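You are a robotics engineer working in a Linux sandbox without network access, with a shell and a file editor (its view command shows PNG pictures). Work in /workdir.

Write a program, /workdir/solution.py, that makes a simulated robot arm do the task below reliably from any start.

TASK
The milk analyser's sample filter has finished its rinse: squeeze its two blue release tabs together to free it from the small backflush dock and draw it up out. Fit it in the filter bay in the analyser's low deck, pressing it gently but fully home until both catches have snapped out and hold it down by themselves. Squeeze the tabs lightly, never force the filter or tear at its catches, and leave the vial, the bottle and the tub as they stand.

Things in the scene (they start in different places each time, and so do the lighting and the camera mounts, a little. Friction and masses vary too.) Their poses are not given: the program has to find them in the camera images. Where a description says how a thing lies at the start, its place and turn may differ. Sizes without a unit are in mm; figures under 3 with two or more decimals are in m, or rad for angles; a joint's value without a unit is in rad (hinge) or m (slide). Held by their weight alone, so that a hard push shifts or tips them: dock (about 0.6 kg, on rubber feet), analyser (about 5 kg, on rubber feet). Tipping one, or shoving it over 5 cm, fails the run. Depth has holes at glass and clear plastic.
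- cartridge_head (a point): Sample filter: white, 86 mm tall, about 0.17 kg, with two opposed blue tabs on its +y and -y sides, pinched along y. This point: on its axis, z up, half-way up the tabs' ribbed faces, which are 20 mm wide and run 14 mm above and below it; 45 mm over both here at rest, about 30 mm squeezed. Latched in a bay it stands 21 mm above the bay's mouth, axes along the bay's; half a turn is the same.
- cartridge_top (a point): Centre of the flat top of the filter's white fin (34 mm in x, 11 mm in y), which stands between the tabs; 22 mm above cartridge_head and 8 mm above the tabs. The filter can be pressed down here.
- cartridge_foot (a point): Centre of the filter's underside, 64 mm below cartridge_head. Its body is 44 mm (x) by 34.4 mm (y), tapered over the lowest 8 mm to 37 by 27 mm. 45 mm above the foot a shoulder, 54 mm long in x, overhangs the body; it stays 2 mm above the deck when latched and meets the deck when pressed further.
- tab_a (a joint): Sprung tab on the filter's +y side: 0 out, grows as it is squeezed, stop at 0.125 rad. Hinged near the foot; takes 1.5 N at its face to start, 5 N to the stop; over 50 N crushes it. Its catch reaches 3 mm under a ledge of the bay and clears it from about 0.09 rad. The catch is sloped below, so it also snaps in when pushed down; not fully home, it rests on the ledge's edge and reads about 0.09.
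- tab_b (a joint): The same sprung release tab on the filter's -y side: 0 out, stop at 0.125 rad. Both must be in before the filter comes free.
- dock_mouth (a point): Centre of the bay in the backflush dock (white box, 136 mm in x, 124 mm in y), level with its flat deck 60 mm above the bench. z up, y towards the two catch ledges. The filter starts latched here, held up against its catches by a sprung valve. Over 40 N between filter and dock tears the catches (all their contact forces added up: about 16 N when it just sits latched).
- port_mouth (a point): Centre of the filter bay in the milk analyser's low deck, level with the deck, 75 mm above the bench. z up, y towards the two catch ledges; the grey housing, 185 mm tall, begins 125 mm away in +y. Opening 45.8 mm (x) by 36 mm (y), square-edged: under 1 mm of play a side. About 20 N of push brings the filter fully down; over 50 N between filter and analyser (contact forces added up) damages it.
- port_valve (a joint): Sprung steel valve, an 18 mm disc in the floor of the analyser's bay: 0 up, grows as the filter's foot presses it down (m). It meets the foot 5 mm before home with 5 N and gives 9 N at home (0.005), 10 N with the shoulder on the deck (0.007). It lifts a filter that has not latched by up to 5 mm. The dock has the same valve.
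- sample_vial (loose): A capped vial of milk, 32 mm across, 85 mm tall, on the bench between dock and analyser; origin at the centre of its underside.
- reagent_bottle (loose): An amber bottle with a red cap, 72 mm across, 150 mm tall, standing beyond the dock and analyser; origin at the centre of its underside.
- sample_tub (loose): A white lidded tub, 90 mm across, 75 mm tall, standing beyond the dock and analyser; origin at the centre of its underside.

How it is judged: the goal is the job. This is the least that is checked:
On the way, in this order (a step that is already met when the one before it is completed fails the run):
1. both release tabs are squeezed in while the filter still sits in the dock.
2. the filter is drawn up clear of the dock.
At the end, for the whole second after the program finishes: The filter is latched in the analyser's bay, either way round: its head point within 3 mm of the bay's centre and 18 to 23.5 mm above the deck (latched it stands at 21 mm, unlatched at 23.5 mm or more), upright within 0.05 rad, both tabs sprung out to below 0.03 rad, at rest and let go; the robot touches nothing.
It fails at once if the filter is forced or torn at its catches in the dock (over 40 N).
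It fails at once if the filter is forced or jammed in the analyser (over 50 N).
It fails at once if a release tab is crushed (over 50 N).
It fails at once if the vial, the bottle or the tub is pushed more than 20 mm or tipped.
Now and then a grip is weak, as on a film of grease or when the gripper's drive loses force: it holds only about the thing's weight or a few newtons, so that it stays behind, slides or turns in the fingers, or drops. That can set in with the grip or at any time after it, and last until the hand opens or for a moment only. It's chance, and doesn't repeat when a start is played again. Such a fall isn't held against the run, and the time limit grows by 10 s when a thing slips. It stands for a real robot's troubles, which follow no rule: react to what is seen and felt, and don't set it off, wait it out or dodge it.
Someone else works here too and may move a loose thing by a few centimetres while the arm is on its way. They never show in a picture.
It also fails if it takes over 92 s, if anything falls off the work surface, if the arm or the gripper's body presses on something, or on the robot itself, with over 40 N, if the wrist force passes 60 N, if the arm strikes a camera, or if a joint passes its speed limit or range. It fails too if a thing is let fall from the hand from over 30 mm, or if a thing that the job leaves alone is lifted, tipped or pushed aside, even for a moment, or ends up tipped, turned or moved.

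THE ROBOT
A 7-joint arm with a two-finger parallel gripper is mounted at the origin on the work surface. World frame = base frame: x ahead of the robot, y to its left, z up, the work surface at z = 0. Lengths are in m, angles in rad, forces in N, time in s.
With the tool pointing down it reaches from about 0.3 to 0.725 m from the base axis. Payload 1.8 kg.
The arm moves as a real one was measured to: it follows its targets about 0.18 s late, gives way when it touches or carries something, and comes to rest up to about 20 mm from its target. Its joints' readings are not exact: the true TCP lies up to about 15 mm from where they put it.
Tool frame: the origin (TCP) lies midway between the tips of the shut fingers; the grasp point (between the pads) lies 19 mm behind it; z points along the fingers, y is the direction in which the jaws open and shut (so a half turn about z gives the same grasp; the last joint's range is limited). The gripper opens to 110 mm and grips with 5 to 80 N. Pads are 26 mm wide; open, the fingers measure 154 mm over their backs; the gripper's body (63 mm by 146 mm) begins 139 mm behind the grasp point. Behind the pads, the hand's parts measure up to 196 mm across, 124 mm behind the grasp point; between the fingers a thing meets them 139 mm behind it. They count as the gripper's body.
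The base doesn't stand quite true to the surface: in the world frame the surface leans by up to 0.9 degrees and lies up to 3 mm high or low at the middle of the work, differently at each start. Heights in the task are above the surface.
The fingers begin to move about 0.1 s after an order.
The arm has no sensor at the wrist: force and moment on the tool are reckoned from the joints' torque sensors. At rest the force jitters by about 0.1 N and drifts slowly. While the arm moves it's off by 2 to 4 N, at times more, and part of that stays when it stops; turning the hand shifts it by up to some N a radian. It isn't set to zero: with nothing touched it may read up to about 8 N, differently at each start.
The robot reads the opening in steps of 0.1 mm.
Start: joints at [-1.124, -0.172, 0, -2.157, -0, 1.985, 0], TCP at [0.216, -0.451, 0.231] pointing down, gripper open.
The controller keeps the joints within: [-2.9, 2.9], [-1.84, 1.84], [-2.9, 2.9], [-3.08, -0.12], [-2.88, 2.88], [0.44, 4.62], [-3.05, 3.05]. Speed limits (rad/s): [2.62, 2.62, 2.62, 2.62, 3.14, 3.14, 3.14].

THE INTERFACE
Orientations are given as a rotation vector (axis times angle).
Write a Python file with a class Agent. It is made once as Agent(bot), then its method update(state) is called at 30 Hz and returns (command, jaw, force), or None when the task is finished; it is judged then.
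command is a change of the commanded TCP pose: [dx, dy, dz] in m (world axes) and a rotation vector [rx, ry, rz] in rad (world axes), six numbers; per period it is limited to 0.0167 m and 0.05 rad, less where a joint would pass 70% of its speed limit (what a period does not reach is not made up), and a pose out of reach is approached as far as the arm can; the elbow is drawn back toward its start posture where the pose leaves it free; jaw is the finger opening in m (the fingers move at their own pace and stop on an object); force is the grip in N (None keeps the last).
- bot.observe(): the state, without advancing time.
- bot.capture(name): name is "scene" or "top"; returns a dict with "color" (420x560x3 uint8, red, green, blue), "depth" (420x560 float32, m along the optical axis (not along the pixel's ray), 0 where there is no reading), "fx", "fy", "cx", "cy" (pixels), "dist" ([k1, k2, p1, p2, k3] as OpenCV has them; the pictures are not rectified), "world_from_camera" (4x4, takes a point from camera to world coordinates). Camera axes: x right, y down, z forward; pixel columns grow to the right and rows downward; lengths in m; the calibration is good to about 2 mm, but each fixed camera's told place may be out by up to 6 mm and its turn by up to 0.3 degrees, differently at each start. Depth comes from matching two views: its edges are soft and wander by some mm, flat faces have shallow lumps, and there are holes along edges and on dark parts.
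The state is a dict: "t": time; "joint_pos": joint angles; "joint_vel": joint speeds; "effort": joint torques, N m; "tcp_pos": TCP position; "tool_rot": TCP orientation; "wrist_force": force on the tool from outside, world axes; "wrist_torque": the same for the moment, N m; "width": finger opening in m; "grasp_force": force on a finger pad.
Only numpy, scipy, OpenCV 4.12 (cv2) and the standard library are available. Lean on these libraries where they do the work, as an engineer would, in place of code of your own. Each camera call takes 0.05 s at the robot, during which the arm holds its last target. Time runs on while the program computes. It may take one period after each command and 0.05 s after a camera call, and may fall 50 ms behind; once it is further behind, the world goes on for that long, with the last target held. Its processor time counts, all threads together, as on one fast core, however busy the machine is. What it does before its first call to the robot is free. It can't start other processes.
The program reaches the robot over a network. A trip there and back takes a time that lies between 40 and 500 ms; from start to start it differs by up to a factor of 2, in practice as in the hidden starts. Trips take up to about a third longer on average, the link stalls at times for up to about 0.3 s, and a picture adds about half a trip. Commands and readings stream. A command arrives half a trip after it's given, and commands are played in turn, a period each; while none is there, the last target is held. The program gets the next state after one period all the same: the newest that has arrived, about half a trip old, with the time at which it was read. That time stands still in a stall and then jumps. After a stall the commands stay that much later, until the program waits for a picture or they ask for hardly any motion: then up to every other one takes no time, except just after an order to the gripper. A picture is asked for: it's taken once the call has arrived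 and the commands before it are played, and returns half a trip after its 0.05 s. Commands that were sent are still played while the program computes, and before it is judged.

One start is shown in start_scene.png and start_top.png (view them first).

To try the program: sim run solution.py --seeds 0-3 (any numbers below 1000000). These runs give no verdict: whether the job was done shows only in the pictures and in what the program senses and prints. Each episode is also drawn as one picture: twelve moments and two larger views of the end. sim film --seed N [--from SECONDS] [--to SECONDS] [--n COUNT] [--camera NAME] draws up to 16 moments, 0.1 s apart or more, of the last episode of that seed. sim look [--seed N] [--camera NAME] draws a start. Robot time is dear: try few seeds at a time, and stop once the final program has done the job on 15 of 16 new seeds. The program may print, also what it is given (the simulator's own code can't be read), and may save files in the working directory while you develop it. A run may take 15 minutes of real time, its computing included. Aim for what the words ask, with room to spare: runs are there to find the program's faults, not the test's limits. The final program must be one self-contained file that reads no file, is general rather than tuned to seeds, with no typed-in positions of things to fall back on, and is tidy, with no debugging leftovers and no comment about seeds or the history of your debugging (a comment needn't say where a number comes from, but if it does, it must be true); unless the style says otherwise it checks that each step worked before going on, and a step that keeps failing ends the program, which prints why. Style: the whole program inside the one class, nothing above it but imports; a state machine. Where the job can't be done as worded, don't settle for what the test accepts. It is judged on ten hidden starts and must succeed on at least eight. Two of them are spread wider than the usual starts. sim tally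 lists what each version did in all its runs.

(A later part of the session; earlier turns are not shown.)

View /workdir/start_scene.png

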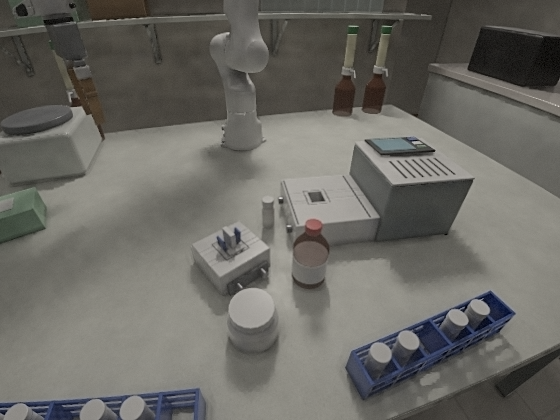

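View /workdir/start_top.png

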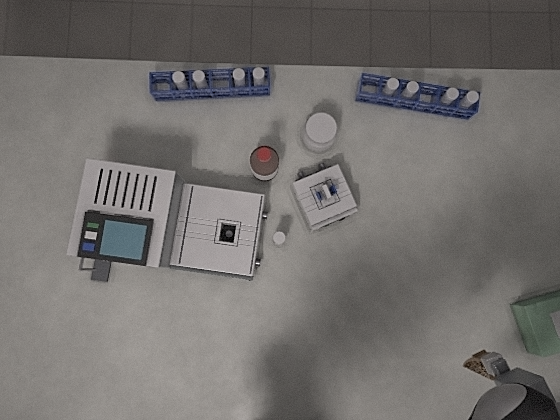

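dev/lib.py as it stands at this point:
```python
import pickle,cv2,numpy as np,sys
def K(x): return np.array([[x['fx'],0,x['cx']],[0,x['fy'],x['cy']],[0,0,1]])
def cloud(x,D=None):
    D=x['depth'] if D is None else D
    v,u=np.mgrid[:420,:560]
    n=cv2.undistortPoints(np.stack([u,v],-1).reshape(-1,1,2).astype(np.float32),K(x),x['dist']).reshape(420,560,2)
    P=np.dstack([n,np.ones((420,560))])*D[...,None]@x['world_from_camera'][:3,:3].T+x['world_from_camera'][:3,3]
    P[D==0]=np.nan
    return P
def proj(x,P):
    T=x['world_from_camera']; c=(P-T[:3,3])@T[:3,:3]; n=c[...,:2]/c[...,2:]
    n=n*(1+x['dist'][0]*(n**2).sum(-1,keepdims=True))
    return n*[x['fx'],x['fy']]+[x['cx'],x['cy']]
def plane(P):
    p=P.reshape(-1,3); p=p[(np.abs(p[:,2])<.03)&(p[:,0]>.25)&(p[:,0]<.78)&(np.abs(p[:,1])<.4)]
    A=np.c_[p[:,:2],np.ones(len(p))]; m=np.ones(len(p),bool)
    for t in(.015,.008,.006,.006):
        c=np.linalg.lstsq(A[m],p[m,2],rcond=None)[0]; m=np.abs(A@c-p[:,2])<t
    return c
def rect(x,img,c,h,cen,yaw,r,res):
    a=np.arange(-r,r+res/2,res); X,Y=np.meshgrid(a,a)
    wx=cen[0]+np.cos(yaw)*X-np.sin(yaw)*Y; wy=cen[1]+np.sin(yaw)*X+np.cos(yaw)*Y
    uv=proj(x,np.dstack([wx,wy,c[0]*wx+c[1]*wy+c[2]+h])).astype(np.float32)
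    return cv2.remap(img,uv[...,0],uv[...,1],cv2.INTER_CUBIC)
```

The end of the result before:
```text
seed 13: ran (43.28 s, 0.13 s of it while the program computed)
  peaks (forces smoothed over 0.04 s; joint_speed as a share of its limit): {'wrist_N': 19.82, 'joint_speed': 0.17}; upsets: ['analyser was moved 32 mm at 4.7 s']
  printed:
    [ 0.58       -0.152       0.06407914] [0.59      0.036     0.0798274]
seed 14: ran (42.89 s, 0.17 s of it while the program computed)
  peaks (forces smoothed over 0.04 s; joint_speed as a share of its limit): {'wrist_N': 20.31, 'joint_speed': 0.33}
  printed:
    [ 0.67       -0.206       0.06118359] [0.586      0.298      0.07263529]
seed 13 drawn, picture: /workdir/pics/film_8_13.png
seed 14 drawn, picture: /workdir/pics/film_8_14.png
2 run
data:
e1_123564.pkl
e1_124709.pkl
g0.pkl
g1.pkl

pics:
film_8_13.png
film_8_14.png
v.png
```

View /workdir/pics/film_8_13.png

```bash
cd /workdir; python3 -c "import matplotlib; print(matplotlib.__version__)"; cat > dev/a1.py <<'E'
from lib import *
from scipy.spatial.transform import Rotation as Rot
np.set_printoptions(precision=1,suppress=True,linewidth=200)
d=pickle.load(open('data/e1_124709.pkl','rb'))
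L=d['log']
for l in L[::6]:
    e=(Rot.from_rotvec(l['tool_rot'])*Rot.from_rotvec(l['R']).inv()).as_rotvec()
    print('%5.2f %5s'%(l['t'],l['tag']),l['p']*1e3,(l['tcp_pos']-l['p'])*1e3,e*1e3,l['wrist_force'],np.round(l['wrist_torque']*100),'%.1f'%(l['width']*1e3))
rows=[]
for f in('data/e1_124709.pkl','data/e1_123564.pkl'):
  d=pickle.load(open(f,'rb'))
  for cam in('scene','top'):
    r=[]
    for k in('open','shut','port','touch'):
        c=d['caps'][k];x=c[cam][0];col=np.mean([x['color'] for x in c[cam]],0).astype(np.uint8)[...,::-1]
        u=proj(x,c['state']['tcp_pos']); R=45
        im=cv2.resize(cv2.getRectSubPix(col,(2*R+1,2*R+1),tuple(map(float,u))),(455,455),interpolation=cv2.INTER_CUBIC); cv2.circle(im,(227,227),3,(0,0,255),-1); r.append(im)
    rows.append(np.hstack(r))
cv2.imwrite('pics/v.png',np.vstack(rows))
E
python3 dev/a1.py
```

View /workdir/pics/v.png

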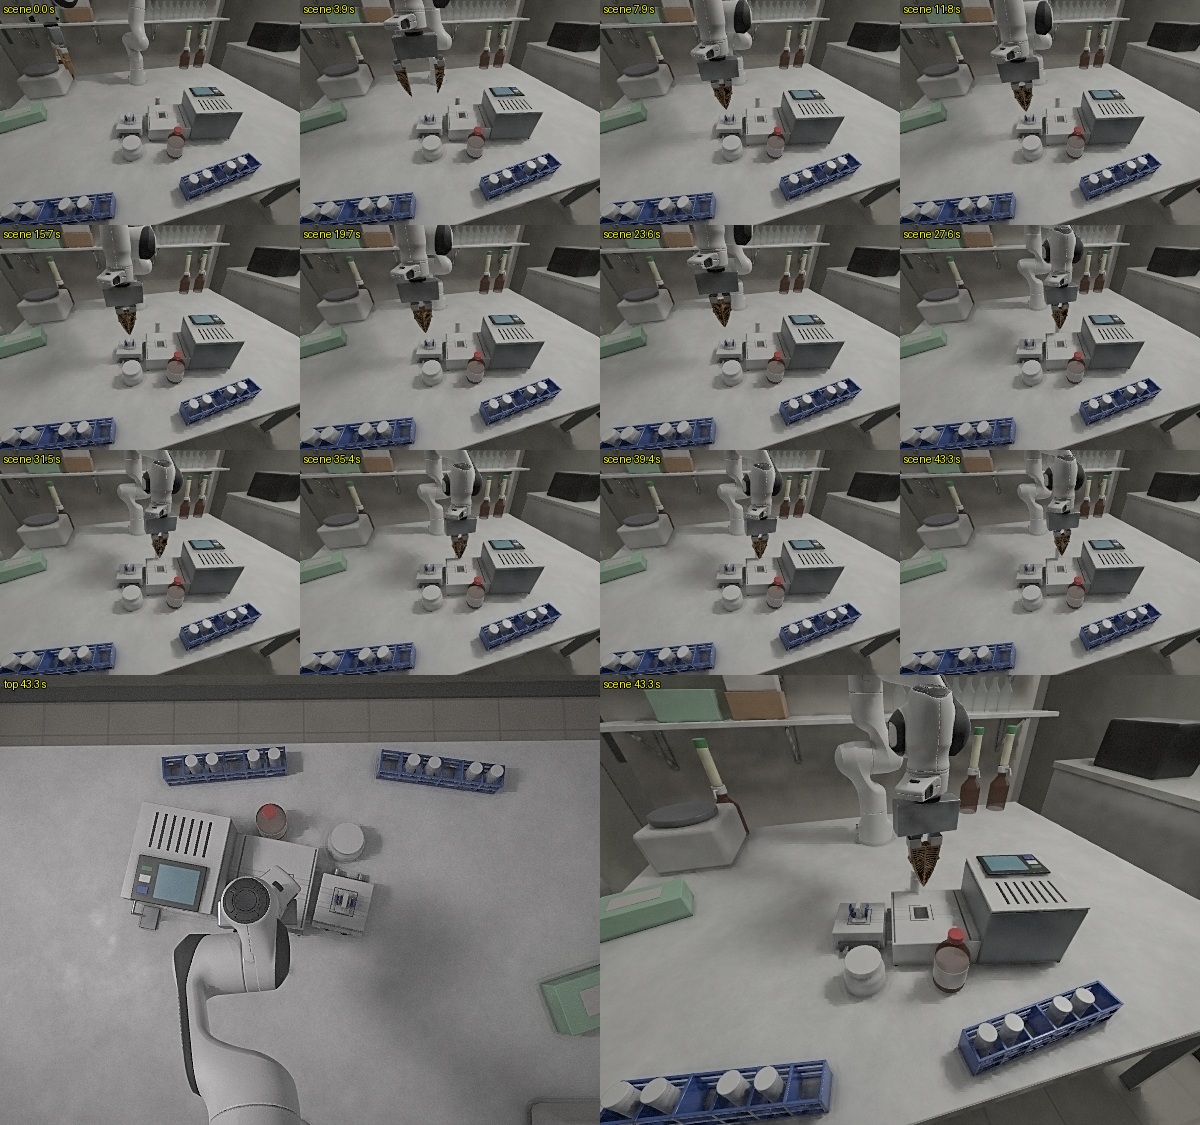

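```text
 0.00    go [ 215.9 -449.7  229.9] [-0.3 -0.2 -0. ] [ 0.   0.  -0.9] [-2.7  5.8  1.3] [17.  8. -2.] 110.5
 1.21    go [ 229.3 -438.7  229.9] [-13.7 -11.2  -0. ] [  0.1   0.1 -42.3] [-2.5  6.2  1.4] [22.  8. -4.] 110.2
 1.41    go [ 259.5 -414.   229.9] [-39.2 -33.1  -0.5] [   0.6    1.7 -124.4] [-1.3  7.   2.7] [ 29.  31. -45.] 110.0
 1.60    go [ 302.1 -379.2  229.9] [-58.4 -53.   -3. ] [   2.4    8.5 -195.1] [0.4 7.4 3.3] [ 34.  32. -71.] 110.0
 1.80    go [ 352.7 -337.9  229.9] [-68.4 -64.5  -4.8] [   1.1   15.8 -236.2] [-1.6  6.7  1.7] [ 16.  15. -48.] 110.0
 2.00    go [ 406.9 -293.5  230. ] [-73.4 -67.6  -4.2] [  -1.5   15.2 -257.8] [-1.8  6.   2.6] [ 26.  22. -47.] 110.0
 2.20    go [ 460.4 -249.8  230. ] [-79.5 -61.9  -4.7] [  -6.1   16.3 -260.6] [-0.8  5.9  2.5] [ 28.  28. -64.] 110.0
 2.40    go [ 508.8 -210.2  230. ] [-80.1 -53.1  -1.9] [ -15.     9.9 -244.4] [-1.2  5.1  1.9] [ 21.  21. -57.] 110.0
 2.60    go [ 547.7 -178.4  230. ] [-68.  -40.7  -0.8] [  -7.6   -2.7 -210.5] [-0.4  5.1  3.4] [ 25.  41. -63.] 110.0
 2.80    go [ 572.8 -157.9  230. ] [-46.9 -25.3  -2.5] [   1.1  -13.1 -155.5] [0.8 5.  4.4] [ 24.  62. -63.] 110.0
 3.00    go [ 580. -152.  230.] [-19.8  -6.5  -4.7] [  3.3 -18.3 -79.9] [-0.5  5.9  1.9] [ 16.  23. -77.] 110.0
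 3.20    go [ 580. -152.  230.] [-2.4  6.3 -5.9] [  7.7 -16.7 -31.2] [-0.7  5.8 -0.7] [ 11. -14. -75.] 110.0
 3.40    go [ 580. -152.  230.] [ 0.4  6.1 -5.6] [  9.  -15.3 -22.1] [1.9 4.8 2.2] [  2.  35. -72.] 110.0
 3.60    go [ 580. -152.  230.] [ 0.   3.3 -5. ] [  6.6 -14.5 -21.3] [1.6 4.  2.7] [  3.  45. -62.] 110.0
 3.80    go [ 580. -152.  230.] [ 0.   3.  -5.1] [  4.5 -13.7 -20.6] [1.5 4.7 2.4] [  3.  41. -70.] 110.0
 4.00    dn [ 580.  -152.   229.9] [ 0.   2.8 -5.2] [  2.5 -13.  -19.9] [1.2 4.9 2.6] [  4.  39. -73.] 110.0
 4.20    dn [ 580.  -152.   224.7] [-0.   2.1 -0.1] [  0.6 -12.4 -19.5] [-0.4  5.5  2.2] [  5.  37. -82.] 106.9
 4.40    dn [ 580.  -152.   213.6] [-0.3  1.6 10.4] [ -0.9 -11.  -19.3] [1.9 5.4 3.2] [  6.  47. -83.] 75.8
 4.59    dn [ 580.  -152.   198.9] [-1.2  1.8 20.3] [  0.9  -3.2 -19.3] [-0.5  6.4  1.9] [  4.  25. -96.] 75.1
 4.79    dn [ 580.  -152.   182.8] [-1.5  1.9 24.7] [  4.4   6.1 -19.3] [-0.1  4.1  1.7] [  4.  19. -62.] 75.1
 5.00    dn [ 580.  -152.   167.7] [-0.7  2.  22.3] [  5.9   7.5 -19.3] [-0.5  5.5  2.5] [  1.  37. -80.] 75.1
 5.21    dn [ 580.  -152.   155.8] [-0.7  2.2 17. ] [  6.8   8.3 -19.2] [-1.4  6.1  1.6] [  1.  25. -89.] 75.1
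 5.40    dn [ 580.  -152.   149.5] [-1.   2.3 10.2] [  7.1   8.8 -19.3] [0.5 5.6 1.9] [  3.  28. -86.] 75.1
 5.60    dn [ 580.  -152.   149.1] [-1.3  2.3  1.5] [  6.8   9.5 -19.2] [0.5 4.4 2.7] [  3.  43. -65.] 75.1
 5.81    dn [ 580.  -152.   149.1] [-1.7  2.  -1.2] [  5.6  10.5 -18.9] [1.6 6.2 2.5] [  1.  35. -91.] 75.1
 6.00    dn [ 580.  -152.   149.1] [-1.6  1.6 -1.3] [  4.   10.5 -18.5] [-0.   7.   2.9] [   4.   41. -102.] 75.1
 6.20    dn [ 580.  -152.   149.1] [-1.6  1.2 -1.3] [  2.5  10.9 -18.1] [-0.5  8.3  3.2] [   3.   45. -124.] 75.1
 6.40    dn [ 580.  -152.   149.1] [-1.7  0.9 -1.4] [  1.2  11.2 -17.7] [0.3 7.6 3.8] [   4.   55. -114.] 75.1
 7.30    dn [ 580.  -152.   149.1] [-1.9  0.2 -1.5] [ -1.   11.8 -17.1] [0.5 6.7 2.7] [   3.   38. -100.] 75.1
 7.50    dn [ 580.  -152.   149.1] [-1.9  0.1 -1.6] [ -1.4  11.9 -17. ] [0.9 6.9 2.9] [   3.   40. -101.] 32.9
 7.69    dn [ 580.  -152.   149.1] [-1.9 -0.1 -1.6] [ -2.3  12.2 -16.7] [0.6 6.7 2.8] [  6.  39. -97.] 0.6
 7.89    dn [ 580.  -152.   149.1] [-2.  -0.3 -1.6] [ -3.2  12.4 -16.5] [0.6 6.8 2.7] [   3.   39. -102.] 0.5
 8.09    dn [ 580.  -152.   149.1] [-2.  -0.5 -1.7] [ -4.2  12.7 -16.2] [-0.1  6.4  3.1] [  4.  45. -94.] 0.5
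 8.30    dn [ 580.  -152.   149.1] [-2.1 -0.8 -1.7] [ -5.   12.9 -16. ] [0.5 7.  3. ] [   3.   41. -102.] 0.5
 9.10  ramp [ 580.4 -152.   149.1] [-2.6 -1.1 -1.8] [ -6.4  13.3 -15.6] [1.4 6.2 3. ] [  6.  42. -91.] 0.5
 9.30  ramp [ 582.5 -152.   149.1] [-4.7 -1.2 -1.8] [ -6.6  13.3 -15.6] [1.2 5.8 2.6] [  4.  39. -87.] 0.5
 9.50  ramp [ 585.8 -152.   149.1] [-7.8 -1.1 -1.7] [ -7.3  13.  -15.1] [0.7 5.8 2.5] [  5.  35. -85.] 0.5
 9.69  ramp [ 589.7 -152.   149.1] [-11.2  -0.6  -1.7] [ -8.   12.2 -14.1] [1.8 4.9 3.3] [  5.  48. -73.] 0.5
 9.90  ramp [ 593.6 -152.   149.1] [-14.3   0.   -2.1] [ -8.7  11.5 -12.6] [2.  5.4 3.7] [  6.  56. -81.] 0.5
10.10  ramp [ 597.  -152.   149.1] [-14.5   0.1  -2.3] [ -9.2   9.7 -11.1] [0.1 4.7 2.4] [  5.  34. -69.] 0.5
10.30  ramp [ 599.3 -152.   149.1] [-12.2  -0.2  -2.6] [-9.8  7.  -9.8] [-0.8  6.9  1.2] [   4.   16. -102.] 0.5
10.50  ramp [ 600.  -152.   149.1] [-9.1 -0.5 -3. ] [-10.4   4.8  -8.9] [-0.8  4.6  1.7] [  6.  23. -68.] 0.5
10.71  ramp [ 600.  -152.   149.1] [-6.8 -0.8 -3.3] [-11.    3.6  -8.4] [0.6 4.5 1.8] [  7.  25. -67.] 0.5
10.88  ramp [ 600.  -152.   149.1] [-6.4 -1.  -3.3] [-11.4   3.4  -8.4] [1.  5.4 0.9] [  6.  12. -80.] 0.5
11.10  ramp [ 600.  -152.   149.1] [-6.4 -1.2 -3.2] [-11.9   3.4  -8.5] [0.9 5.9 1.1] [  8.  18. -86.] 0.5
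11.30  ramp [ 599.6 -152.   149.1] [-5.9 -1.3 -3.2] [-12.3   3.4  -8.6] [0.6 6.4 1.1] [  5.  16. -95.] 0.5
11.50  ramp [ 597.5 -152.   149.1] [-3.9 -1.3 -3.2] [-12.5   3.5  -8.7] [0.2 6.1 1. ] [  7.  15. -91.] 0.5
11.70  ramp [ 594.2 -152.   149.1] [-0.7 -1.5 -3.2] [-12.6   3.6  -9.2] [-0.2  5.5  1.2] [  4.  18. -80.] 0.5
11.90  ramp [ 590.3 -152.   149.1] [ 3.1 -2.  -3.3] [-12.7   3.6 -10.3] [0.6 4.6 1.3] [ 10.  19. -68.] 0.5
12.11  ramp [ 586.4 -152.   149.1] [ 6.8 -2.9 -3.3] [-12.8   3.7 -11.9] [ 0.8  4.6 -0.1] [  8.  -1. -67.] 0.5
12.30  ramp [ 583.  -152.   149.1] [ 9.7 -3.7 -3.6] [-12.8   4.4 -13.5] [0.2 5.6 2.1] [  6.  29. -84.] 0.5
12.50  ramp [ 580.7 -152.   149.1] [ 9.7 -4.  -5.5] [-11.8   8.5 -14.2] [0.  6.9 2.2] [   6.   32. -102.] 0.5
12.70  ramp [ 580.  -152.   149.1] [ 7.2 -4.1 -6.4] [-11.   12.1 -14.2] [0.7 5.2 1.5] [  6.  21. -78.] 0.5
12.91  ramp [ 580.  -152.   149.1] [ 4.5 -4.  -5.8] [-10.9  13.1 -14.3] [-0.4  4.5  4.9] [  8.  72. -66.] 0.5
13.10  ramp [ 580.  -152.   149.1] [ 3.6 -3.8 -5.4] [-10.9  13.2 -14.3] [-0.6  5.1  5. ] [  6.  72. -75.] 0.5
13.31  ramp [ 580.  -152.   149.1] [ 3.4 -3.7 -5.5] [-10.9  13.5 -14.2] [-0.4  4.4  5.1] [  8.  72. -64.] 0.5
13.50  ramp [ 580.  -151.6  149.1] [ 3.4 -4.1 -5.5] [-10.8  13.6 -14.2] [-0.3  4.4  4.9] [  5.  70. -66.] 0.5
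13.51  ramp [ 580.  -149.5  149.1] [ 3.4 -6.2 -5.5] [-10.8  13.6 -14.2] [-0.3  4.3  4.9] [  6.  70. -63.] 0.5
13.90  ramp [ 580.  -146.2  149.1] [ 3.4 -9.2 -5.6] [-10.8  13.7 -13.9] [-0.5  4.9  4.4] [  6.  64. -72.] 0.5
14.10  ramp [ 580.  -142.3  149.1] [  3.4 -12.   -5.7] [-10.5  13.9 -12.4] [-0.5  4.5  3.7] [  4.  52. -67.] 0.5
14.29  ramp [ 580.  -138.4  149.1] [  3.4 -13.3  -5.7] [-9.9 14.3 -8.8] [1.  3.2 1.7] [  4.  24. -48.] 0.5
14.49  ramp [ 580.  -135.   149.1] [  3.3 -13.1  -5.6] [-9.2 14.8 -3.7] [ 1.1  6.  -0.4] [  5.  -7. -89.] 0.5
14.70  ramp [ 580.  -132.7  149.1] [  3.  -11.4  -5.5] [-8.4 15.3  1.8] [ 1.6  3.8 -1. ] [  4. -18. -57.] 0.5
14.90  ramp [ 580.  -132.   149.1] [ 2.7 -8.6 -5.5] [-7.7 15.9  6.7] [-1.5  5.8  1.3] [  6.  16. -87.] 0.5
15.10  ramp [ 580.  -132.   149.1] [ 2.5 -5.9 -5.4] [-7.2 16.3 10.5] [-0.5  5.7  2.5] [  6.  32. -82.] 0.5
15.31  ramp [ 580.  -132.   149.1] [ 2.3 -4.5 -5.4] [-6.9 16.5 12.4] [0.8 6.6 1.5] [  4.  20. -96.] 0.5
15.50  ramp [ 580.  -132.   149.1] [ 2.2 -4.3 -5.4] [-6.8 16.6 12.6] [0.7 6.7 1.9] [  4.  24. -99.] 0.5
15.70  ramp [ 580.  -132.4  149.1] [ 2.2 -3.8 -5.4] [-6.7 16.6 12.5] [0.4 6.5 1.6] [  5.  21. -95.] 0.5
15.90  ramp [ 580.  -134.5  149.1] [ 2.2 -1.7 -5.4] [-6.6 16.6 12.5] [0.9 6.7 1.6] [   4.   22. -100.] 0.5
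16.10  ramp [ 580.  -137.8  149.1] [ 2.1  0.8 -5.4] [-6.8 16.7 11.3] [1.1 5.  0.8] [  5.   9. -73.] 0.5
16.30  ramp [ 580.  -141.7  149.1] [ 1.5  2.3 -5.4] [-7.6 16.8  7.5] [0.3 4.4 0.9] [  6.  11. -63.] 0.5
16.49  ramp [ 580.  -145.6  149.1] [ 0.9  3.3 -5.4] [-8.6 16.9  2.7] [1.8 6.4 1.6] [  5.  20. -95.] 0.5
16.70  ramp [ 580.  -149.   149.1] [ 0.2  3.3 -5.4] [-9.7 16.8 -2.7] [3.1 5.3 2. ] [  4.  26. -78.] 0.5
16.90  ramp [ 580.  -151.3  149.1] [-0.5  2.7 -5.3] [-10.7  16.8  -7.4] [0.9 6.2 1.8] [  5.  24. -94.] 0.5
17.10  ramp [ 580.  -152.   149.1] [-1.   1.2 -5.3] [-11.4  16.8 -11. ] [2.5 5.6 0.4] [  5.   4. -85.] 0.5
17.30  ramp [ 580.  -152.   149.1] [-1.2  0.1 -5.3] [-11.8  16.8 -12.6] [0.3 7.2 1.5] [   4.   20. -108.] 0.5
17.50  ramp [ 580.  -152.   149.1] [-1.2  0.  -5.3] [-11.8  16.8 -12.8] [-0.1  7.4  2. ] [   6.   26. -109.] 0.5
17.65  ramp [ 580.  -152.   149.1] [-1.2  0.  -5.3] [-11.8  16.8 -12.8] [-0.1  7.1  2.2] [   7.   29. -106.] 0.5
17.90  ramp [ 580.  -152.   149.5] [-1.2  0.  -5.8] [-11.8  16.8 -12.8] [-0.3  7.1  2.2] [   6.   29. -104.] 0.5
18.06  ramp [ 580.  -152.   151.6] [-1.2  0.  -7.8] [-11.8  16.8 -12.8] [-0.3  7.   2.3] [   6.   30. -103.] 0.5
18.30  ramp [ 580.  -152.   154.9] [ -1.2   0.  -11.1] [-11.8  16.8 -12.8] [-0.4  7.   2.2] [   4.   30. -103.] 0.5
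18.50  ramp [ 580.  -152.   158.7] [ -1.2   0.  -14.7] [-11.9  16.4 -12.8] [0.  5.9 1.7] [  5.  26. -89.] 0.5
18.70  ramp [ 580.  -152.   162.7] [ -0.5  -0.2 -16.5] [-12.8  12.8 -12.8] [0.9 4.5 1.6] [  7.  25. -67.] 0.5
18.90  ramp [ 580.  -152.   166.1] [  0.6  -0.4 -16.2] [-14.2   6.9 -12.8] [1.  6.2 2.6] [  8.  36. -93.] 0.5
19.10  ramp [ 580.  -152.   168.4] [  1.7  -0.7 -15. ] [-15.7   1.1 -12.9] [0.7 3.6 0.4] [  8.   6. -54.] 0.5
19.30  ramp [ 580.  -152.   169.1] [  2.9  -1.  -12.5] [-16.9  -3.8 -12.9] [1.1 5.9 2.5] [  9.  35. -88.] 0.5
19.50  ramp [ 580.  -152.   169.1] [  3.1  -1.1 -10.2] [-17.2  -4.7 -13. ] [1.3 6.3 2. ] [ 10.  32. -92.] 0.5
19.70  ramp [ 580.  -152.   169.1] [ 3.2 -1.2 -9.2] [-17.2  -5.  -13.1] [0.6 7.1 1.6] [  10.   27. -103.] 0.5
19.90  ramp [ 580.  -152.   169.1] [ 3.1 -1.2 -9.2] [-17.2  -4.9 -13.1] [0.5 6.7 2. ] [ 10.  32. -99.] 0.5
20.10  ramp [ 580.  -152.   168.6] [ 3.1 -1.2 -8.8] [-17.2  -4.9 -13.1] [0.6 6.7 2. ] [   9.   31. -101.] 0.5
20.30  ramp [ 580.  -152.   166.6] [ 3.1 -1.2 -6.7] [-17.2  -4.9 -13.2] [0.7 6.7 2. ] [  9.  30. -99.] 0.5
20.50  ramp [ 580.  -152.   163.3] [ 3.1 -1.2 -3.4] [-17.2  -4.9 -13.2] [0.8 6.7 2.1] [ 10.  31. -97.] 0.5
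20.70  ramp [ 580.  -152.   159.4] [ 3.1 -1.2  0.4] [-17.2  -4.9 -13.2] [0.8 6.5 2. ] [  9.  32. -96.] 0.5
20.90  ramp [ 580.  -152.   155.5] [ 3.1 -1.2  4.2] [-17.1  -4.6 -13.2] [0.8 6.1 2.2] [  9.  31. -89.] 0.5
21.10  ramp [ 580.  -152.   152.1] [ 1.8 -0.9  5.2] [-16.1  -0.2 -13.2] [0.8 5.2 2.5] [  8.  38. -78.] 0.5
21.30  ramp [ 580.  -152.   149.8] [-0.1 -0.4  3.5] [-14.4   6.7 -13.2] [1.1 6.3 3.7] [  9.  55. -93.] 0.5
21.50  ramp [ 580.  -152.   149.1] [-1.5 -0.1  1.4] [-13.1  11.7 -13.1] [1.5 4.9 3.5] [  7.  50. -73.] 0.5
21.51  ramp [ 580.  -152.   149.1] [-1.5 -0.1  1.3] [-13.1  11.8 -13.1] [1.2 5.5 3.5] [  9.  52. -83.] 0.5
21.90  ramp [ 580.  -152.   149.1] [-2.1  0.1 -0. ] [-12.6  13.8 -13.1] [0.3 5.1 3.2] [  7.  47. -75.] 0.5
22.10  ramp [ 580.  -152.   149.1] [-2.1  0.   0. ] [-12.6  13.8 -13.1] [0.5 5.1 3.3] [  8.  46. -76.] 0.5
22.30   go2 [ 580.  -152.   151.6] [-2.1  0.  -2.5] [-12.6  13.8 -13.1] [0.6 5.2 3.4] [  8.  46. -75.] 0.5
22.50   go2 [ 580.  -152.   162.3] [ -2.1   0.  -13.2] [-12.6  13.8 -13.2] [0.6 5.1 3.6] [  8.  52. -76.] 0.5
22.71   go2 [ 580.  -152.   177.1] [ -1.7  -0.1 -27.2] [-12.9  12.4 -13.2] [1.7 5.9 1.7] [  9.  36. -87.] 0.5
22.90   go2 [ 580.  -152.   191.1] [  2.2  -1.1 -32.1] [-15.9   0.5 -13.4] [-0.   6.6  2.9] [  8.  47. -98.] 0.5
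23.07   go2 [ 580.  -152.   199.4] [  2.9  -1.4 -26.8] [-17.   -2.7 -13.8] [-1.   5.4  0.1] [  8.   5. -78.] 0.5
23.30   go2 [ 579.4 -149.6  200. ] [  3.5  -3.9 -11.4] [-17.9  -5.5 -14.2] [0.7 5.9 1.1] [  8.  11. -87.] 0.5
23.50   go2 [ 576.7 -138.1  200. ] [  6.2 -15.5  -8.6] [-18.   -5.7 -14.1] [-0.9  6.   3.5] [ 11.  52. -90.] 0.5
23.70   go2 [ 572.1 -119.   200. ] [ 10.4 -34.4  -8.6] [-17.7  -4.5 -14. ] [-0.6  4.6  2.3] [  6.  39. -73.] 0.5
23.90   go2 [566.3 -94.7 200. ] [ 16.8 -52.8  -7.9] [-15.4  -3.5  -5.5] [-2.2  3.1  2.4] [  1.  39. -54.] 0.5
24.10   go2 [559.7 -67.4 200. ] [ 23.3 -63.5  -6.3] [-11.5  -3.7  14.9] [-1.   5.5  2. ] [  3.  27. -84.] 0.5
24.30   go2 [553.  -39.3 200. ] [ 24.8 -69.2  -5.9] [-9.1  1.  19.7] [1.6 4.2 2.3] [  2.  33. -62.] 0.5
24.51   go2 [546.7 -12.7 200. ] [ 23.1 -66.   -5.3] [-7.6  6.9 21.1] [2.3 4.7 2.7] [  4.  39. -71.] 0.5
24.71   go2 [541.2  10.1 200. ] [ 20.  -59.5  -4.6] [-7.6 11.8 21.9] [-1.2  4.8  0.5] [  7.   5. -71.] 0.5
24.91   go2 [537.2  26.9 200. ] [ 15.8 -48.8  -4.3] [-7.9 15.9 22.2] [0.3 5.1 0.9] [  9.  10. -71.] 0.5
25.11   go2 [535.1  35.4 200. ] [ 11.1 -33.4  -4.1] [-8.7 17.6 22.5] [ 0.7  4.4 -1. ] [ 10. -21. -62.] 0.5
25.30   go2 [535.   36.  197.1] [  6.6 -16.5  -1.3] [-9.5 17.3 22.7] [0.9 5.9 2.5] [ 10.  34. -81.] 0.5
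25.50   go2 [535.   36.  183.9] [ 3.6 -6.  11.8] [-10.3  16.9  22.9] [-0.1  4.2  3.7] [ 11.  54. -56.] 0.5
25.71   go2 [535.   36.  164.5] [ 2.9 -3.9 30. ] [-10.5  15.4  22.9] [1.5 4.5 3.6] [  4.  43. -69.] 0.5
25.90   go2 [535.   36.  143.5] [ 2.1 -3.9 43.4] [-10.2  11.2  22.8] [1.  7.8 1.9] [   8.   18. -119.] 0.5
26.10   go2 [535.   36.  125.6] [-0.4 -3.7 45.9] [-9.3  7.3 22.4] [-1.   5.4  1.5] [  6.  21. -81.] 0.5
26.30   go2 [535.   36.  115.6] [-1.4 -3.1 34.7] [-6.9  6.9 22. ] [-1.5  3.3  3.6] [  6.  51. -51.] 0.5
26.51   go2 [535.   36.  114.8] [-1.7 -2.5 14. ] [-4.1  8.9 21.4] [1.5 4.8 3. ] [  5.  47. -70.] 0.5
26.71   go2 [535.   36.  114.8] [-2.  -2.1  0.9] [-2.5 11.1 21. ] [-0.3  6.2  2.1] [  5.  37. -93.] 0.5
26.89   go2 [535.   36.  114.8] [-2.1 -2.1 -1.8] [-2.5 12.1 20.9] [-0.8  6.3  2.3] [  4.  27. -92.] 0.5
27.10   go2 [535.   36.  114.8] [-1.9 -2.1 -1.8] [-2.7 11.4 21. ] [-0.7  6.9  2.7] [   6.   37. -101.] 0.5
27.30   go2 [535.   36.  114.8] [-1.9 -2.2 -1.8] [-3.  11.3 21. ] [-0.3  6.8  2.4] [   4.   33. -104.] 0.5
28.27 touch [535.   36.  114.8] [-1.9 -2.4 -1.8] [-3.7 11.4 20.9] [-0.2  7.2  3.8] [   4.   54. -107.] 0.5
28.46 touch [535.   36.  114.5] [-1.9 -2.4 -1.5] [-3.7 11.4 20.8] [-0.6  6.8  3.7] [   5.   53. -101.] 0.5
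28.66 touch [535.   36.  112.7] [-1.9 -2.4  0.3] [-3.9 11.3 20.9] [-0.4  7.1  3.9] [   6.   54. -105.] 0.5
28.86 touch [535.   36.  110.9] [-1.6 -2.4  2.1] [-4.1 10.6 20.9] [-0.2  6.   3.7] [  4.  51. -89.] 0.5
29.07 touch [535.   36.  109.1] [-1.7 -2.5  3.2] [-4.2  9.6 20.9] [1.3 5.  2.5] [  5.  33. -74.] 0.5
29.26 touch [535.   36.  107.3] [-1.9 -2.5  3.4] [-4.3  9.4 20.9] [0.3 5.7 1.2] [  6.  15. -85.] 0.5
29.47 touch [535.   36.  105.5] [-2.  -2.5  3.2] [-4.3  9.5 20.9] [ 0.3  6.7 -0.9] [  5. -15. -99.] 0.5
29.66 touch [535.   36.  103.7] [-1.9 -2.5  3.2] [-4.3  9.5 20.9] [ 1.8  4.8 -0.5] [  4. -10. -71.] 0.5
29.86 touch [535.   36.  101.9] [-1.9 -2.5  3.2] [-4.3  9.5 20.9] [1.2 5.1 0.7] [  8.   7. -73.] 0.5
30.06 touch [535.   36.  100.1] [-1.9 -2.5  3.2] [-4.3  9.5 20.9] [0.8 4.3 2. ] [  6.  28. -65.] 0.5
30.26 touch [535.   36.   98.3] [-1.9 -2.5  3.2] [-4.3  9.5 20.9] [0.4 4.6 1.7] [  7.  23. -68.] 0.5
30.46 touch [535.   36.   96.5] [-1.9 -2.5  3.2] [-4.3  9.5 20.9] [0.4 4.9 2.4] [  5.  34. -73.] 0.5
30.66 touch [535.   36.   94.7] [-1.9 -2.5  3.2] [-4.3  9.5 20.9] [0.3 4.  2.3] [  7.  30. -58.] 0.5
30.86 touch [535.   36.   92.9] [-1.9 -2.5  3.2] [-4.3  9.5 20.9] [0.5 5.6 1.9] [  5.  27. -83.] 0.5
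31.07 touch [535.   36.   91.1] [-1.9 -2.5  3.1] [-4.3  9.5 21. ] [0.6 4.3 3.1] [  5.  44. -65.] 0.5
31.27 touch [535.   36.   89.3] [-1.9 -2.5  3.1] [-4.3  9.5 21. ] [0.1 3.3 1.8] [  5.  24. -50.] 0.5
31.46 touch [535.   36.   87.5] [-1.9 -2.5  3.2] [-4.3  9.5 21. ] [0.4 4.  2.9] [  4.  41. -60.] 0.5
31.66 touch [535.   36.   85.7] [-1.8 -2.5  3.2] [-4.3  9.5 21. ] [1.3 3.8 2.5] [  6.  35. -56.] 0.5
31.86 touch [535.   36.   83.9] [-1.8 -2.5  3.2] [-4.3  9.5 21. ] [1.4 4.5 3.4] [  5.  47. -69.] 0.5
32.06 touch [535.   36.   82.1] [-1.8 -2.5  3.2] [-4.3  9.5 21. ] [1.9 4.  3.9] [  6.  55. -59.] 0.5
32.27 touch [535.   36.   80.3] [-1.8 -2.5  3.2] [-4.3  9.5 21. ] [2.6 4.5 4. ] [  6.  57. -66.] 0.5
32.47 touch [535.   36.   78.5] [-1.7 -2.5  4.2] [-4.3  9.2 21.1] [1.3 5.7 5.7] [  6.  76. -84.] 0.5
32.66 touch [535.   36.   76.7] [-1.7 -2.5  5.9] [-4.4  9.  21.1] [1.1 5.5 6.4] [  6.  80. -82.] 0.5
32.85 touch [535.   36.   74.9] [-1.7 -2.5  7.5] [-4.4  8.5 21.1] [0.9 5.8 7.5] [  5.  96. -85.] 0.5
33.06 touch [535.   36.   73.1] [-1.6 -2.5  9.1] [-4.5  8.  21.2] [0.8 5.6 9.4] [  6. 116. -85.] 0.5
33.26 touch [535.   36.   71.3] [-1.6 -2.5 10.8] [-4.5  7.6 21.2] [ 0.4  5.9 10.4] [  5. 127. -88.] 0.5
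33.46 touch [535.   36.   69.5] [-1.6 -2.5 12.4] [-4.5  7.2 21.2] [-0.5  5.6 11.4] [  5. 140. -83.] 0.5
33.66 touch [535.   36.   67.7] [-1.5 -2.5 14.1] [-4.6  6.9 21.3] [-1.1  5.  11.8] [  6. 140. -77.] 0.5
33.86 touch [535.   36.   65.9] [-1.5 -2.5 15.8] [-4.6  6.5 21.3] [-1.4  5.6 14. ] [  7. 167. -84.] 0.5
34.06 touch [535.   36.   64.1] [-1.5 -2.5 17.4] [-4.6  6.2 21.3] [-1.8  5.9 14.9] [  7. 177. -89.] 0.5
34.26 touch [535.   36.   62.3] [-1.5 -2.5 19.1] [-4.6  5.9 21.4] [-2.7  6.9 16. ] [   5.  190. -102.] 0.5
34.46 touch [535.   36.   60.5] [-1.5 -2.4 20.8] [-4.7  5.6 21.4] [-3.8  6.6 17.1] [  5. 203. -98.] 0.5
34.66 touch [535.   36.   58.7] [-1.5 -2.4 22.5] [-4.7  5.3 21.4] [-4.4  6.6 18.2] [   4.  214. -101.] 0.5
34.86 touch [535.   36.   56.9] [-1.5 -2.4 24.2] [-4.7  5.  21.4] [-4.7  7.  19. ] [   2.  220. -105.] 0.5
35.06 touch [535.   36.   55.1] [-1.4 -2.4 25.9] [-4.7  4.7 21.4] [-5.1  7.1 19.5] [   5.  226. -108.] 0.5
35.26 touch [535.   36.   55.1] [-1.4 -2.4 25.8] [-4.7  4.5 21.5] [-5.5  6.9 20.7] [   3.  239. -104.] 0.5
35.46 touch [535.   36.   55.1] [-1.4 -2.4 25.8] [-4.7  4.4 21.5] [-5.5  6.9 20.8] [   3.  243. -104.] 0.5
35.67 touch [535.   36.   55.1] [-1.4 -2.4 25.8] [-4.8  4.4 21.5] [-5.5  7.  20.9] [   3.  244. -106.] 0.5
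35.86 touch [535.   36.   55.1] [-1.4 -2.4 25.8] [-4.8  4.4 21.5] [-5.5  7.  20.9] [   2.  242. -106.] 0.5
36.06 touch [535.   36.   55.1] [-1.4 -2.4 25.8] [-4.8  4.4 21.5] [-5.4  6.8 20.9] [   2.  242. -100.] 0.5
36.58  side [535.   36.6  55.1] [-1.4 -3.  25.8] [-4.8  4.4 21.5] [-5.2  6.9 20.7] [   3.  239. -102.] 0.5
36.77  side [535.   38.1  55.1] [-1.4 -4.5 25.8] [-4.9  4.4 21.5] [-5.3  6.7 20.8] [  -6.  241. -104.] 0.5
36.98  side [535.   40.2  55.1] [-1.4 -6.5 25.8] [-4.9  4.4 20.7] [-5.4  6.  20.1] [ -33.  226. -104.] 0.5
37.17  side [535.   42.6  55.1] [-1.4 -8.7 25.8] [-5.   4.4 19.2] [-6.1  4.4 20.7] [-67. 238. -96.] 0.5
37.37  side [535.   44.9  55.1] [ -1.4 -10.9  25.8] [-5.   4.4 17.4] [-6.6  3.4 21. ] [-102.  239.  -93.] 0.5
37.58  side [535.   46.8  55.1] [ -1.5 -12.6  25.8] [-5.1  4.4 15.4] [-6.3  2.7 20.8] [-138.  234. -100.] 0.5
37.77  side [535.   47.8  55.1] [ -1.4 -13.5  25.8] [-5.2  4.3 13.7] [-6.9  1.6 19.9] [-164.  220.  -96.] 0.5
37.98  side [535.   48.   55.1] [ -1.4 -13.6  25.8] [-5.3  4.2 12.4] [-7.2  1.3 19.6] [-183.  214.  -98.] 0.5
38.17  side [535.   48.   55.1] [ -1.4 -13.5  25.8] [-5.4  4.2 12. ] [-7.2  1.  19.5] [-183.  212.  -95.] 0.5
38.38  side [535.   48.   55.1] [ -1.4 -13.5  25.8] [-5.4  4.2 12. ] [-7.2  0.9 19.4] [-181.  209.  -92.] 0.5
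38.58    up [535.   48.   55.9] [ -1.4 -13.5  25. ] [-5.5  4.2 12. ] [-7.   0.9 19.5] [-183.  212.  -93.] 0.5
38.78    up [535.  48.  58.] [ -1.4 -13.5  22.9] [-5.6  4.2 12.1] [-6.9  0.9 19.5] [-183.  212.  -93.] 0.5
38.98    up [535.   48.   61.4] [ -1.4 -13.5  19.5] [-5.6  4.1 12.1] [-6.9  0.9 19.5] [-179.  212.  -92.] 0.5
39.17    up [535.   48.   65.7] [ -1.3 -13.5  15.4] [-5.6  3.9 12.2] [-7.1  0.4 17.9] [-179.  203.  -85.] 0.5
39.37    up [535.   48.   70.7] [ -1.3 -13.4  10.6] [-5.6  3.5 12.3] [-6.8  0.4 16.1] [-181.  201.  -83.] 0.5
39.58    up [535.   48.   76.2] [ -1.2 -13.3   5.2] [-5.7  3.2 12.5] [-6.8  0.2 14.3] [-182.  188.  -82.] 0.5
39.78    up [535.   48.   82.1] [ -1.1 -13.3  -0.5] [-5.7  2.8 12.6] [-6.6  0.6 12.6] [-168.  172.  -84.] 0.5
39.98    up [535.   48.   88.1] [ -1.  -12.9  -6.2] [-5.6  2.2 13.1] [-4.7  1.2  8.8] [-152.  110.  -84.] 0.5
40.18    up [535.  48.  94.] [ -0.7 -10.9 -11.6] [-5.6  1.2 15.1] [-0.3  2.4  4.9] [-77.  28. -72.] 0.5
40.38    up [535.   48.   99.6] [ -0.4  -6.8 -16.7] [-5.5  0.1 18.5] [1.1 2.9 3.1] [-15.  33. -51.] 0.5
40.58    up [535.   48.  104.6] [  0.4  -3.7 -20.8] [-5.3 -2.1 21.1] [1.4 4.4 2.7] [  9.  41. -63.] 0.5
40.78    up [535.   48.  108.9] [  2.4  -3.2 -20.8] [-5.  -7.4 21.5] [0.6 5.1 1.5] [  7.  24. -76.] 0.5
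40.98    up [535.   48.  112.2] [  2.7  -3.3 -18.3] [-5.1 -8.4 21.4] [0.6 6.7 1.8] [  8.  29. -98.] 0.5
41.17    up [535.   48.  114.4] [  2.7  -3.3 -15.7] [-5.2 -8.9 21.3] [0.  5.7 1.5] [ 10.  24. -84.] 0.5
41.38    up [535.   48.  115.1] [  2.7  -3.3 -12.9] [-5.3 -9.  21.3] [-0.1  4.6  1.1] [  8.  17. -68.] 0.5
41.58    up [535.   48.  115.1] [  2.7  -3.4 -10.7] [-5.4 -9.  21.2] [0.7 4.3 2.1] [  6.  31. -63.] 0.5
41.77    up [535.   48.  115.1] [ 2.8 -3.4 -9.6] [-5.4 -9.1 21.2] [0.7 4.3 2.1] [  6.  32. -63.] 0.5
Traceback (most recent call last):
  File "<string>", line 1, in <module>
    import matplotlib; print(matplotlib.__version__)
    ^^^^^^^^^^^^^^^^^
ModuleNotFoundError: No module named 'matplotlib'
```

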